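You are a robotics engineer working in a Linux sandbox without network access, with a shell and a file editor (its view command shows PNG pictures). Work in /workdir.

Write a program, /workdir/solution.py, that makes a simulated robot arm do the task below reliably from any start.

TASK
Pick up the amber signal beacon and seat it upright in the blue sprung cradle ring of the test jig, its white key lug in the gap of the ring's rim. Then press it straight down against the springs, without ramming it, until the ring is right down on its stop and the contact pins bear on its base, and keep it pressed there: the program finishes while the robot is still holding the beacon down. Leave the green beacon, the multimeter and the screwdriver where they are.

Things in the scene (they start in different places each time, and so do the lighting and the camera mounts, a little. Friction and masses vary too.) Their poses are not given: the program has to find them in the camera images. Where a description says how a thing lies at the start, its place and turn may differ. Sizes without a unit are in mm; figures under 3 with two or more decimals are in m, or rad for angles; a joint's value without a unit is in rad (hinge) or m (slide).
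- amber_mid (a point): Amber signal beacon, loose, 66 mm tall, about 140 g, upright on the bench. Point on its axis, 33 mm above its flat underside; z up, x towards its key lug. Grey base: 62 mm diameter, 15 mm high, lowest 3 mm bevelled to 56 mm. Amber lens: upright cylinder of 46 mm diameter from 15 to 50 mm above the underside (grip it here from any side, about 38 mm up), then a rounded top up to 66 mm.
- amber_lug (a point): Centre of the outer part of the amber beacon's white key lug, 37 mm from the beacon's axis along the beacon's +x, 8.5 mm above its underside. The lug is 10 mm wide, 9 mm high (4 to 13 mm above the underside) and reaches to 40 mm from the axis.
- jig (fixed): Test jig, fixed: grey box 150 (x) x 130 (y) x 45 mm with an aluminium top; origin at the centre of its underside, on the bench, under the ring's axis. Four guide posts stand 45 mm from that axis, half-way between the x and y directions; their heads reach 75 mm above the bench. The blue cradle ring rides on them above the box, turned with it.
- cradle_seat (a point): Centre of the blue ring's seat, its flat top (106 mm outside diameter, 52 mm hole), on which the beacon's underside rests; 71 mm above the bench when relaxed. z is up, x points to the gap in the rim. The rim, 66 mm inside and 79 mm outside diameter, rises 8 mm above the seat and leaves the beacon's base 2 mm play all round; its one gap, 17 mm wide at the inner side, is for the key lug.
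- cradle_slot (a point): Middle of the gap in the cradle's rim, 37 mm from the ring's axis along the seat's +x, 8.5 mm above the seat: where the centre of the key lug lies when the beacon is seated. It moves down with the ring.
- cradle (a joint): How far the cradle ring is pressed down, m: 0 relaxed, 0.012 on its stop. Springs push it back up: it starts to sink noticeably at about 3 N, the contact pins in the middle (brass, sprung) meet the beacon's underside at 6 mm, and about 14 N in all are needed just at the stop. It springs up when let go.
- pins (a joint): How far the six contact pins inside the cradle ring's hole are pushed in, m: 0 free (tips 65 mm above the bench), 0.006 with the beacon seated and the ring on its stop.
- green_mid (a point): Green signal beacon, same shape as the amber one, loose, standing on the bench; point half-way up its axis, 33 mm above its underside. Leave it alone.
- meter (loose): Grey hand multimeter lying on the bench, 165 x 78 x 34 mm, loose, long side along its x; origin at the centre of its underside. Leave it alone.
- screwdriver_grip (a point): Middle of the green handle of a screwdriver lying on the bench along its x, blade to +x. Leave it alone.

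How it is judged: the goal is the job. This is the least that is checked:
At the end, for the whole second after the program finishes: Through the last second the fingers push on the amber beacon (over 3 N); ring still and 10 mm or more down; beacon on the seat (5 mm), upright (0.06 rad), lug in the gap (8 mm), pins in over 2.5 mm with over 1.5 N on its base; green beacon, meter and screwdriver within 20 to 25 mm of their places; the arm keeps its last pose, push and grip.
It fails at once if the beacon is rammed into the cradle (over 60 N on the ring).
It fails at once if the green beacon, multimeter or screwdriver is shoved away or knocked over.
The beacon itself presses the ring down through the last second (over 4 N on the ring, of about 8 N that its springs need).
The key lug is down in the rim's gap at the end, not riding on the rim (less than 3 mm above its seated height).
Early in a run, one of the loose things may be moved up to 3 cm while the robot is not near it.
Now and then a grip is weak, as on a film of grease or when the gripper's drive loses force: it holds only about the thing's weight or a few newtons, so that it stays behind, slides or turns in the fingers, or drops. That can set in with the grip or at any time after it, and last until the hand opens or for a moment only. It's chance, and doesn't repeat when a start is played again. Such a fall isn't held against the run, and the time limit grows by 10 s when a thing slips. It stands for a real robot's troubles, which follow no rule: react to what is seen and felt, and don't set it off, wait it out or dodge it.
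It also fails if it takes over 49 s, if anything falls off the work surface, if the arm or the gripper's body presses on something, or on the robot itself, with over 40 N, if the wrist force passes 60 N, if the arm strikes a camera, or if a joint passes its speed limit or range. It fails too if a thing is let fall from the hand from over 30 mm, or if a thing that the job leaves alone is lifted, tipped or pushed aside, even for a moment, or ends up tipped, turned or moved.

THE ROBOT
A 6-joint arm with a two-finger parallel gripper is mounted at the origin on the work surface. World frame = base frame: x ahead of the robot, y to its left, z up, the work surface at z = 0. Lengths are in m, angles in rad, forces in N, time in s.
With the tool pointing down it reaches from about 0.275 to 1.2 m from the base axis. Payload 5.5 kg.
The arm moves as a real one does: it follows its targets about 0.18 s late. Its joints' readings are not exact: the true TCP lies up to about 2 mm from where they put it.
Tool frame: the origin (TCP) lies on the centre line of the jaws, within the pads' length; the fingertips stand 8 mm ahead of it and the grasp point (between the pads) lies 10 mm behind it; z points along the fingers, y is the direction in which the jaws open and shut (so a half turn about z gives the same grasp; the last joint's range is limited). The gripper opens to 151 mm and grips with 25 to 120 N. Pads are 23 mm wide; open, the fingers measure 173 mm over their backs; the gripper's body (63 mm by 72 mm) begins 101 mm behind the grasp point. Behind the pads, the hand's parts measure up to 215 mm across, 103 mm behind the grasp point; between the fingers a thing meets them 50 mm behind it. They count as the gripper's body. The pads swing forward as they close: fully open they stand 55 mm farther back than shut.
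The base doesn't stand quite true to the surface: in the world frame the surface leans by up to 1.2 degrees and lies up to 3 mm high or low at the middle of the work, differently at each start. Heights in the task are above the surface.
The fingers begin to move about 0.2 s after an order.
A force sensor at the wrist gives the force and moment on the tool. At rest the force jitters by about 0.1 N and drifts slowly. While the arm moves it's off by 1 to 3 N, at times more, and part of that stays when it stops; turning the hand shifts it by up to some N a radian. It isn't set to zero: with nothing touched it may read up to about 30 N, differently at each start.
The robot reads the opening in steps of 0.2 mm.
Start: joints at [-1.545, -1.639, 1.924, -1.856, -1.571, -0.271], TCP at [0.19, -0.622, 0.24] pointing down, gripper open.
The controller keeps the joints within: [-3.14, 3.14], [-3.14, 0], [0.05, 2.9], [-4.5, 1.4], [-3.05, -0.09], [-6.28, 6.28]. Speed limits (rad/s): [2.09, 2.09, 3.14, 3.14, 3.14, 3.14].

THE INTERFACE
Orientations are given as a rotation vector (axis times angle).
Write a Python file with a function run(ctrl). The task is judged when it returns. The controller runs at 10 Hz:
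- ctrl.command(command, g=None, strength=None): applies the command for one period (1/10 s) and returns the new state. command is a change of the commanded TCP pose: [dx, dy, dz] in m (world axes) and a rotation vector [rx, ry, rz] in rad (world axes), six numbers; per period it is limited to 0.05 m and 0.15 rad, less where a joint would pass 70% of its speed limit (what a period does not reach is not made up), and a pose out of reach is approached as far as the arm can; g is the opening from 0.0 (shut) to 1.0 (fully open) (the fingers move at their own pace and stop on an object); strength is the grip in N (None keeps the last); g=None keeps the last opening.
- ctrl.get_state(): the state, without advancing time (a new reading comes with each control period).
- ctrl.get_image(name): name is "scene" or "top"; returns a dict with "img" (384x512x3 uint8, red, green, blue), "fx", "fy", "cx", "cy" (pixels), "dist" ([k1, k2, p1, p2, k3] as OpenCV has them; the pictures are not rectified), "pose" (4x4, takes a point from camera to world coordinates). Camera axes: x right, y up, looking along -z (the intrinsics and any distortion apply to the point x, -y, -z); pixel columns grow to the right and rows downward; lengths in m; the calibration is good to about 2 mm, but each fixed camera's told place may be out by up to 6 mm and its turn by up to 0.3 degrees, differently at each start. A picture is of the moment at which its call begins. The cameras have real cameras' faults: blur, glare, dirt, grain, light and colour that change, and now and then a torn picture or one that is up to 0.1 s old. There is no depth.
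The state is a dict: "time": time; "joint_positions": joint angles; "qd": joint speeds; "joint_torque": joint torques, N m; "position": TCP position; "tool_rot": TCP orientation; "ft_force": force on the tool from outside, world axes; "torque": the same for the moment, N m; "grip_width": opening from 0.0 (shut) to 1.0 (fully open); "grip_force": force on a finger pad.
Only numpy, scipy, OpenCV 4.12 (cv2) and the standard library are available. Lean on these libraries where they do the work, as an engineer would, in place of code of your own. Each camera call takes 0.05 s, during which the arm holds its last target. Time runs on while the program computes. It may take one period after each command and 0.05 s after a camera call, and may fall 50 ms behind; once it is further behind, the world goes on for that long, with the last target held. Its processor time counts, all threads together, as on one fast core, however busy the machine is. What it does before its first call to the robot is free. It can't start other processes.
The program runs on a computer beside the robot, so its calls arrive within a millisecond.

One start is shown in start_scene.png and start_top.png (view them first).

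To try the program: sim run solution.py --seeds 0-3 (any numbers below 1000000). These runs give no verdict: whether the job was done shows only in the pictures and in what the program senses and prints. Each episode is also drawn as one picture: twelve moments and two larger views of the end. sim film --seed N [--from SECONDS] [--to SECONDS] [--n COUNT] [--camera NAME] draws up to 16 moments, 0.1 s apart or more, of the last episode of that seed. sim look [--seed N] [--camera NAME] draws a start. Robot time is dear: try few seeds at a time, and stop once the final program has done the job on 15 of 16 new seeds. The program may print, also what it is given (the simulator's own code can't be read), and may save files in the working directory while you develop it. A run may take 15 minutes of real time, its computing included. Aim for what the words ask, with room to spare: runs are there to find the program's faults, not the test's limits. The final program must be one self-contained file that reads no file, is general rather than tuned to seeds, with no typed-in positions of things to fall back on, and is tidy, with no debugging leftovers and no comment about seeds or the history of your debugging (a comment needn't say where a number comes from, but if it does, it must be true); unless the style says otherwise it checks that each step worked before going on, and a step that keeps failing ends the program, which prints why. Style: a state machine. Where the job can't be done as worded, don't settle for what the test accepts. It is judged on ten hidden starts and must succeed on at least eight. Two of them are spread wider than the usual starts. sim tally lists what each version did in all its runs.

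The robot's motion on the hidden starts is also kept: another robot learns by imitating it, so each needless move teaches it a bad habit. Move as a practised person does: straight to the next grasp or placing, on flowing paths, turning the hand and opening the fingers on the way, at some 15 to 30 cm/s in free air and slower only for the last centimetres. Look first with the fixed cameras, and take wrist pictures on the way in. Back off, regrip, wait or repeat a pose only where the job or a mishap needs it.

View /workdir/start_scene.png

View /workdir/start_top.png

```bash
cd /workdir; ls -la; sim --help; sim run --help; sim look --help; python3 --version; nproc
```

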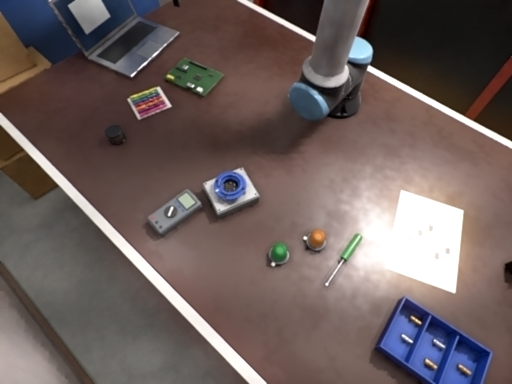

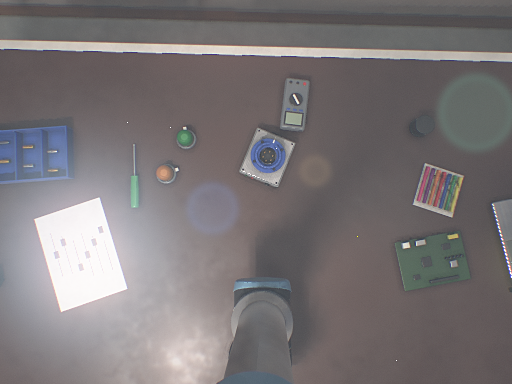

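```text
total 468
drwxr-xr-x  3 agent agent   4096 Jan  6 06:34 .
drwxr-xr-x 23 root  root    4096 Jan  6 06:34 ..
drwxr-xr-x  2 agent agent   4096 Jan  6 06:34 pics
-rw-r--r--  1 agent agent 229090 Jan  1  1970 start_scene.png
-rw-r--r--  1 agent agent 235940 Jan  1  1970 start_top.png
usage: sim [-h] {run,look,film,tally} ...

positional arguments:
  {run,look,film,tally}

options:
  -h, --help            show this help message and exit
usage: sim run [-h] [--seeds SEEDS] [--film] program

positional arguments:
  program

options:
  -h, --help     show this help message and exit
  --seeds SEEDS
  --film
usage: sim look [-h] [--seed SEED] [--camera CAMERA]

options:
  -h, --help       show this help message and exit
  --seed SEED
  --camera CAMERA
Python 3.13.15
4
```

```bash
cd /workdir; mkdir -p d; cat > cap.py <<'E'
import numpy as np, pickle, os, time
def run(ctrl):
    s=ctrl.get_state(); print(s)
    out={'state':s,'scene':[],'top':[]}
    for i in range(4):
        for n in ('top','scene'):
            out[n].append(ctrl.get_image(n))
    print(ctrl.get_state()['time'])
    for n in ('top','scene'):
        print({k:v for k,v in out[n][0].items() if k!='img'})
    k=len([f for f in os.listdir('d') if f.startswith('cap')])
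    pickle.dump(out,open(f'd/cap{k}.pkl','wb'))
E
sim run cap.py --seeds 0-1; ls d pics; sim tally
```

```text
seed 0: ran (1.7 s)
  peaks (forces smoothed over 0.04 s; joint_speed as a share of its limit): {'wrist_N': 0.05, 'joint_speed': 0.0}
  printed:
    {'time': 0.0, 'joint_positions': array([-1.54502395, -1.63871325,  1.924246  , -1.85629093, -1.57080019,
           -0.27106266]), 'qd': array([ 0.0010395 , -0.00052257, -0.00243714, -0.00099006, -0.00155885,
           -0.00030991]), 'joint_torque': array([-3.56618929e-01, -3.93459943e+01, -4.73679375e+01, -4.56283691e+00,
           -1.70513675e-03,  1.52237428e-03]), 'position': array([ 0.19007926, -0.62157334,  0.23998736]), 'tool_rot': array([-2.52548913e+00,  1.86851145e+00,  4.16497625e-05]), 'ft_force': array([  7.5661816 ,  14.68581334, -24.60789767]), 'torque': array([ 0.49937469, -0.02192343,  0.14117971]), 'grip_force': 0.0, 'grip_width': 0.9998938992042441}
    0.4
    {'fx': 391.672, 'fy': 391.672, 'cx': 253.02800000000002, 'cy': 173.652, 'dist': array([0., 0., 0., 0., 0.]), 'pose': array([[-0.00733755,  0.99287012, -0.11897514,  0.44055026],
           [-0.99993147, -0.00837051, -0.00818474,  0.02973895],
           [-0.00912226,  0.11890693,  0.9928635 ,  1.21102083],
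           [ 0.        ,  0.        ,  0.        ,  1.        ]])}
    {'fx': 338.62399999999997, 'fy': 338.62399999999997, 'cx': 255.5, 'cy': 191.5, 'dist': array([-0.05,  0.06,  0.  ,  0.  ,  0.  ]), 'pose': array([[-0.69449249, -0.6154027 ,  0.37277299,  0.96925622],
           [ 0.71932442, -0.60531215,  0.34083659,  0.42894549],
           [ 0.01589226,  0.50485317,  0.86305893,  1.01657087],
           [ 0.        ,  0.        ,  0.        ,  1.        ]])}
seed 1: ran (1.7 s)
  peaks (forces smoothed over 0.04 s; joint_speed as a share of its limit): {'wrist_N': 0.03, 'joint_speed': 0.0}
  printed:
    {'time': 0.0, 'joint_positions': array([-1.54499492, -1.63868645,  1.92420525, -1.85631991, -1.57079189,
           -0.27098504]), 'qd': array([-0.00033406,  0.00041658, -0.00117745, -0.00084698,  0.00343099,
            0.00173862]), 'joint_torque': array([ 7.14031159e-01, -4.03299259e+01, -4.71766987e+01, -4.52483473e+00,
            5.43371266e-02,  3.55834172e-03]), 'position': array([ 0.19010147, -0.62160318,  0.24000127]), 'tool_rot': array([ 2.52546516e+00, -1.86858867e+00,  1.01076343e-05]), 'ft_force': array([  2.22663727, -13.89802079,  -6.34271652]), 'torque': array([ 0.04130036, -0.0074728 ,  0.04102373]), 'grip_force': 0.0, 'grip_width': 0.9998938992042441}
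    0.4
    {'fx': 391.672, 'fy': 391.672, 'cx': 253.02800000000002, 'cy': 173.652, 'dist': array([0., 0., 0., 0., 0.]), 'pose': array([[-2.00770845e-02,  9.93501038e-01, -1.12038380e-01,
             4.43014071e-01],
           [-9.99796725e-01, -2.01578743e-02,  4.11772575e-04,
             5.51425828e-02],
           [-1.84935910e-03,  1.12023873e-01,  9.93703795e-01,
             1.23164497e+00],
           [ 0.00000000e+00,  0.00000000e+00,  0.00000000e+00,
             1.00000000e+00]])}
    {'fx': 338.62399999999997, 'fy': 338.62399999999997, 'cx': 255.5, 'cy': 191.5, 'dist': array([-0.05,  0.06,  0.  ,  0.  ,  0.  ]), 'pose': array([[-0.66115944, -0.63496894,  0.39960311,  0.98770818],
           [ 0.75009209, -0.57022498,  0.33497065,  0.41988388],
           [ 0.01516772,  0.52120814,  0.8532948 ,  0.96404801],
           [ 0.        ,  0.        ,  0.        ,  1.        ]])}
2 run
d:
cap0.pkl
cap1.pkl

pics:
version 1, cap.py: 2 runs, on seeds 0-1; peak wrist force 0 N, highest fall 0 mm, largest shift of a thing to be left alone 0 mm
The program as it stands hasn't run.
```

```bash
cd /workdir; sed -i '/print/d' cap.py; sed -i 's/^    out={/    s=ctrl.get_state()\n    out={/; /for n in .*:$/{N;/k=len/s/.*\n//}' cap.py; cat > cap.py <<'E'
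import numpy as np, pickle, os, time
def run(ctrl):
    s=ctrl.get_state()
    out={'state':s,'scene':[],'top':[]}
    for i in range(4):
        for n in ('top','scene'):
            out[n].append(ctrl.get_image(n))
    k=len([f for f in os.listdir('d') if f.startswith('cap')])
    print(k)
    pickle.dump(out,open(f'd/cap{k}.pkl','wb'))
E
sim run cap.py --seeds 2-11 | grep -v peaks | paste - - -; ls d pics
cat > m.py <<'E'
import pickle,cv2,numpy as np
for n in('top','scene'):
    ims=[pickle.load(open(f'd/cap{k}.pkl','rb'))[n][0]['img'] for k in range(12)]
    cv2.imwrite(f'm_{n}.png',np.vstack([np.hstack(ims[i:i+3]) for i in range(0,12,3)])[...,::-1])
E
python3 m.py
```

View /workdir/m_top.png

View /workdir/m_scene.png

```text
seed 2: ran (1.7 s)	  printed:	    2
seed 3: ran (1.7 s)	  printed:	    4
seed 4: ran (1.7 s)	  printed:	    5
seed 5: ran (1.7 s)	  printed:	    3
seed 6: ran (1.7 s)	  printed:	    6
seed 7: ran (1.7 s)	  printed:	    7
seed 8: ran (1.7 s)	  printed:	    8
seed 9: ran (1.7 s)	  printed:	    9
seed 10: ran (1.7 s)	  printed:	    10
seed 11: ran (1.7 s)	  printed:	    11
10 run		
d:
cap0.pkl
cap1.pkl
cap10.pkl
cap11.pkl
cap2.pkl
cap3.pkl
cap4.pkl
cap5.pkl
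cap6.pkl
cap7.pkl
cap8.pkl
cap9.pkl

pics:
```

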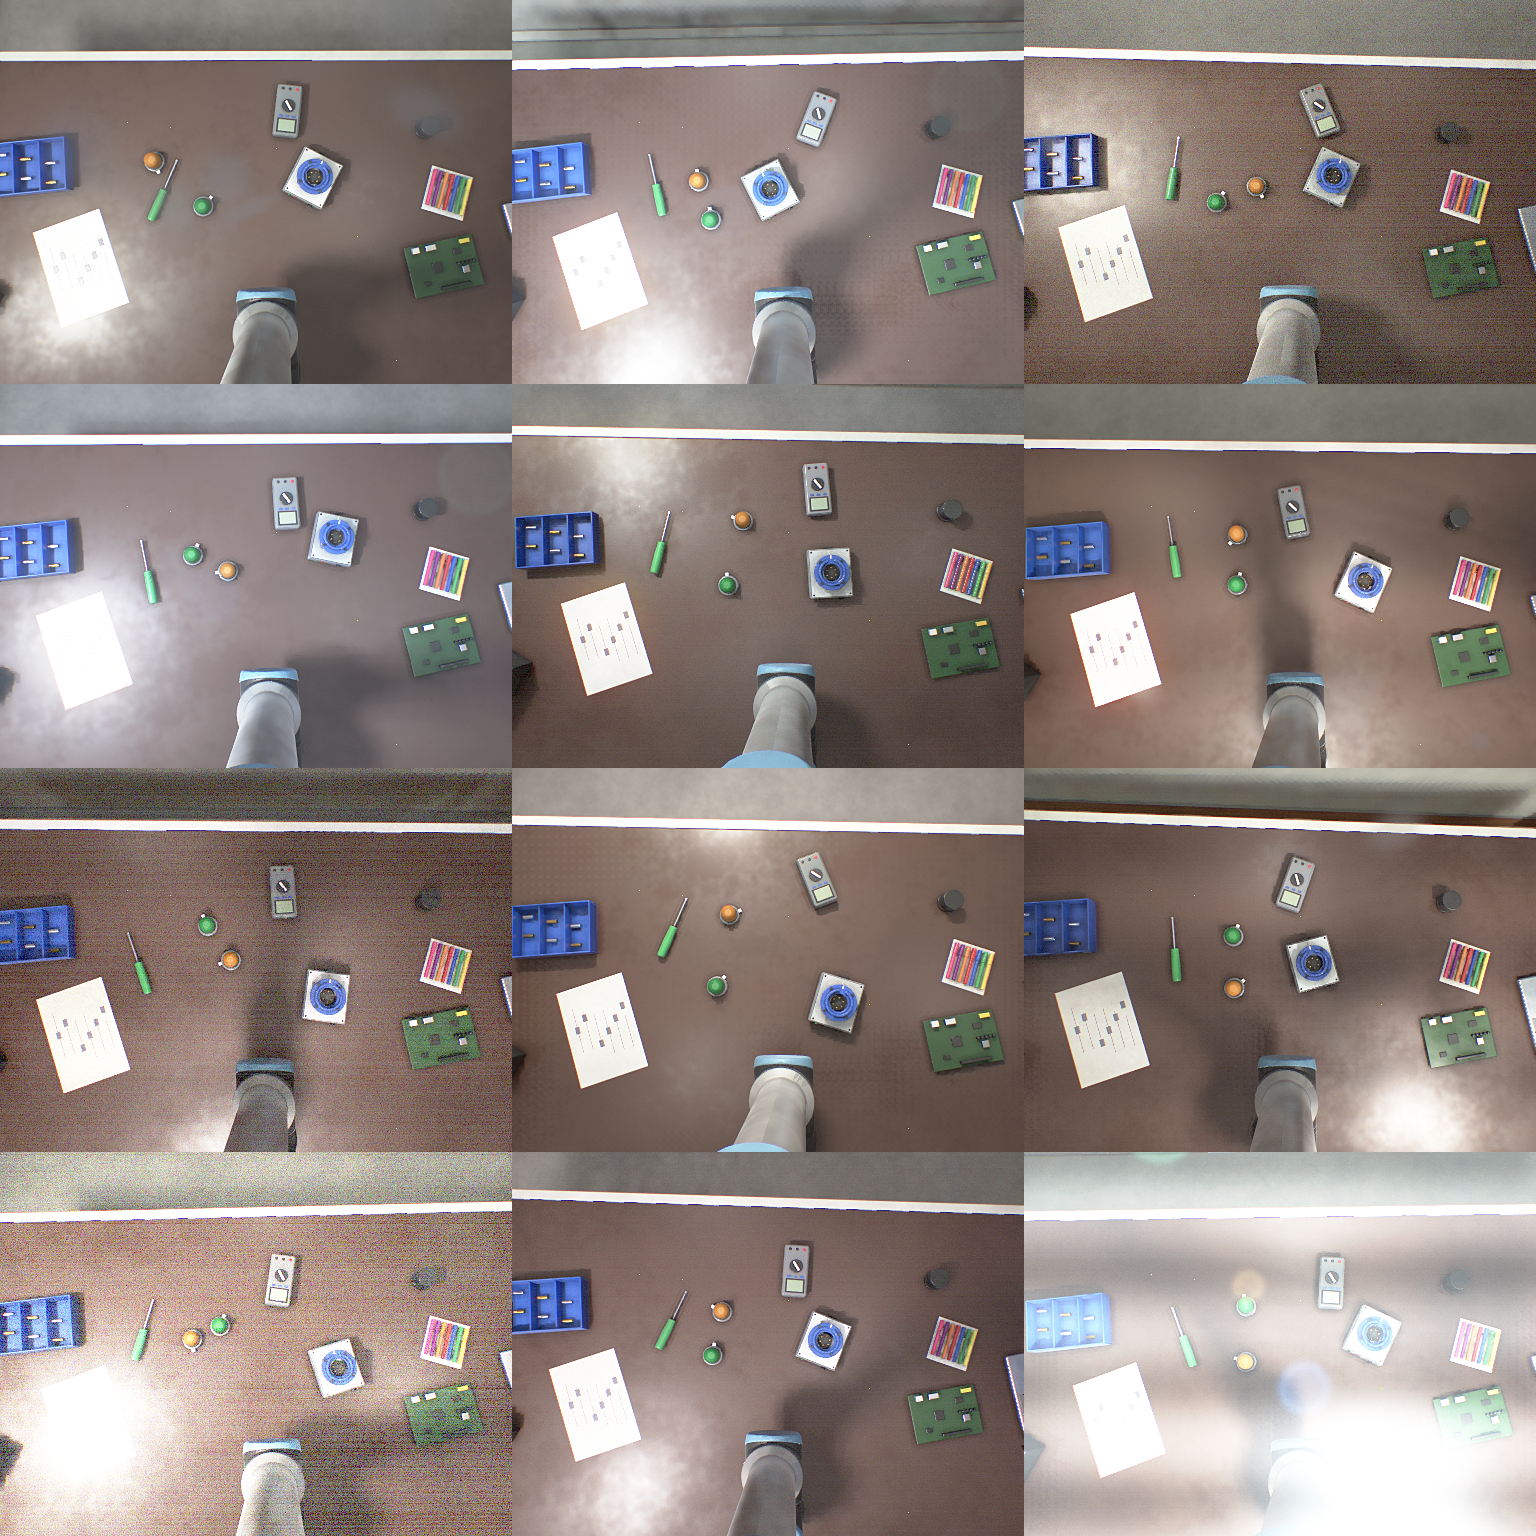

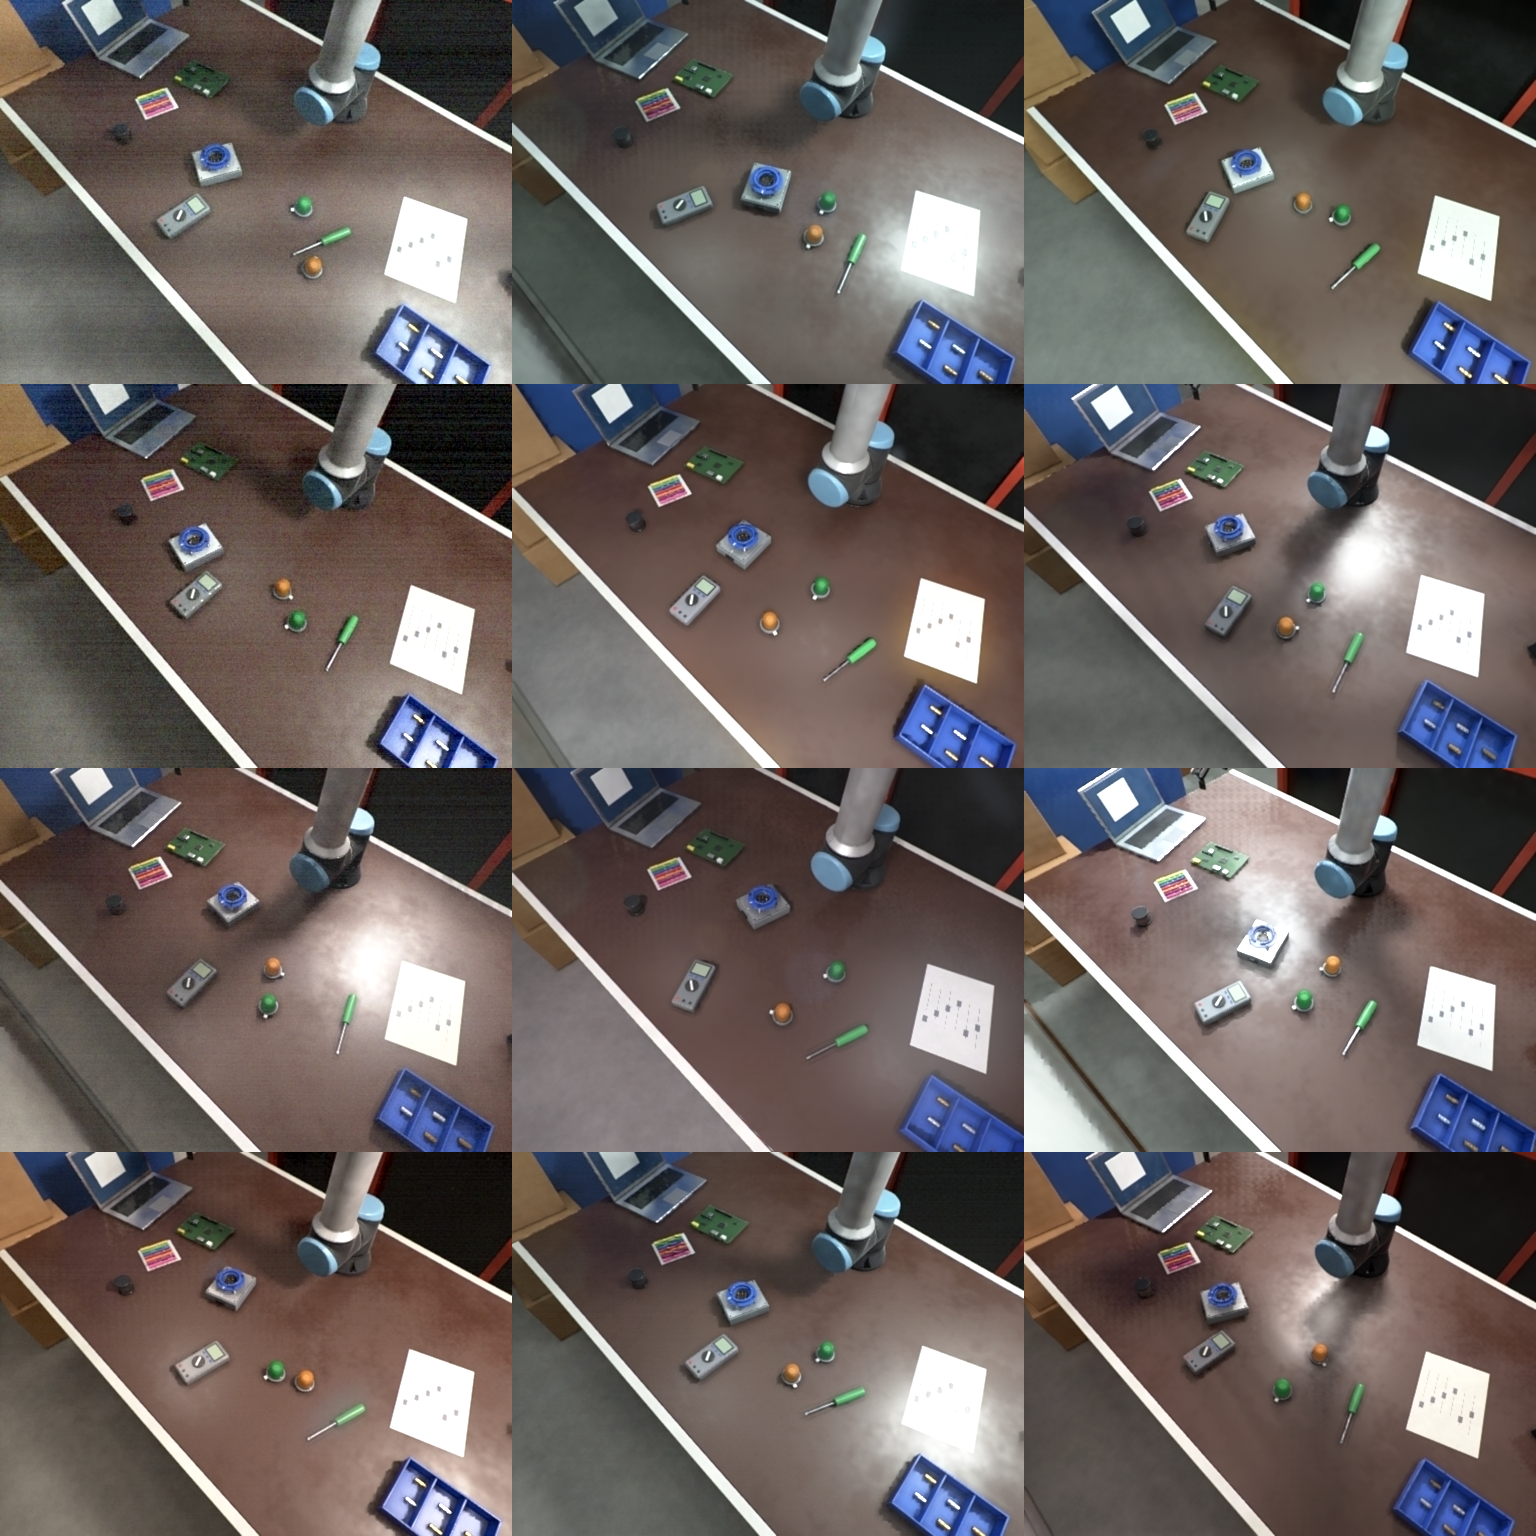

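```bash
cd /workdir; cat > m.py <<'E'
import pickle,cv2,numpy as np
J=[(314,176),(258,189),(309,175),(336,153),(319,189),(342,196),(328,229),(326,234),(290,195),(338,215),(313,186),(350,181)]
A=[(153,160),(186,180),(232,186),(228,186),(231,136),(213,149),(231,191),(217,146),(210,219),(192,187),(209,159),(221,209)]
JS=[(216,158),(255,181),(222,163),(195,157),(231,154),(205,144),(233,131),(251,133),(239,168),(230,130),(230,144),(199,145)]
AS=[(313,267),(301,236),(278,201),(283,204),(257,237),(262,243),(273,199),(270,245),(308,197),(304,227),(279,222),(296,201)]
def crop(im,c,r,s=256):
    return cv2.resize(im[c[1]-r:c[1]+r,c[0]-r:c[0]+r].astype(np.uint8),(s,s),interpolation=cv2.INTER_CUBIC)
for h in (0,1):
  rows=[]
  for k in range(6*h,6*h+6):
    d=pickle.load(open(f'd/cap{k}.pkl','rb'))
    t=np.mean([x['img'] for x in d['top']],0);s=np.mean([x['img'] for x in d['scene']],0)
    rows.append(np.vstack([crop(t,J[k],36,300),crop(s,JS[k],36,300),crop(t,A[k],20,300),crop(s,AS[k],20,300)]))
  cv2.imwrite(f'z{h}.png',np.hstack(rows)[...,::-1])
E
python3 m.py
```

View /workdir/z0.png

View /workdir/z1.png

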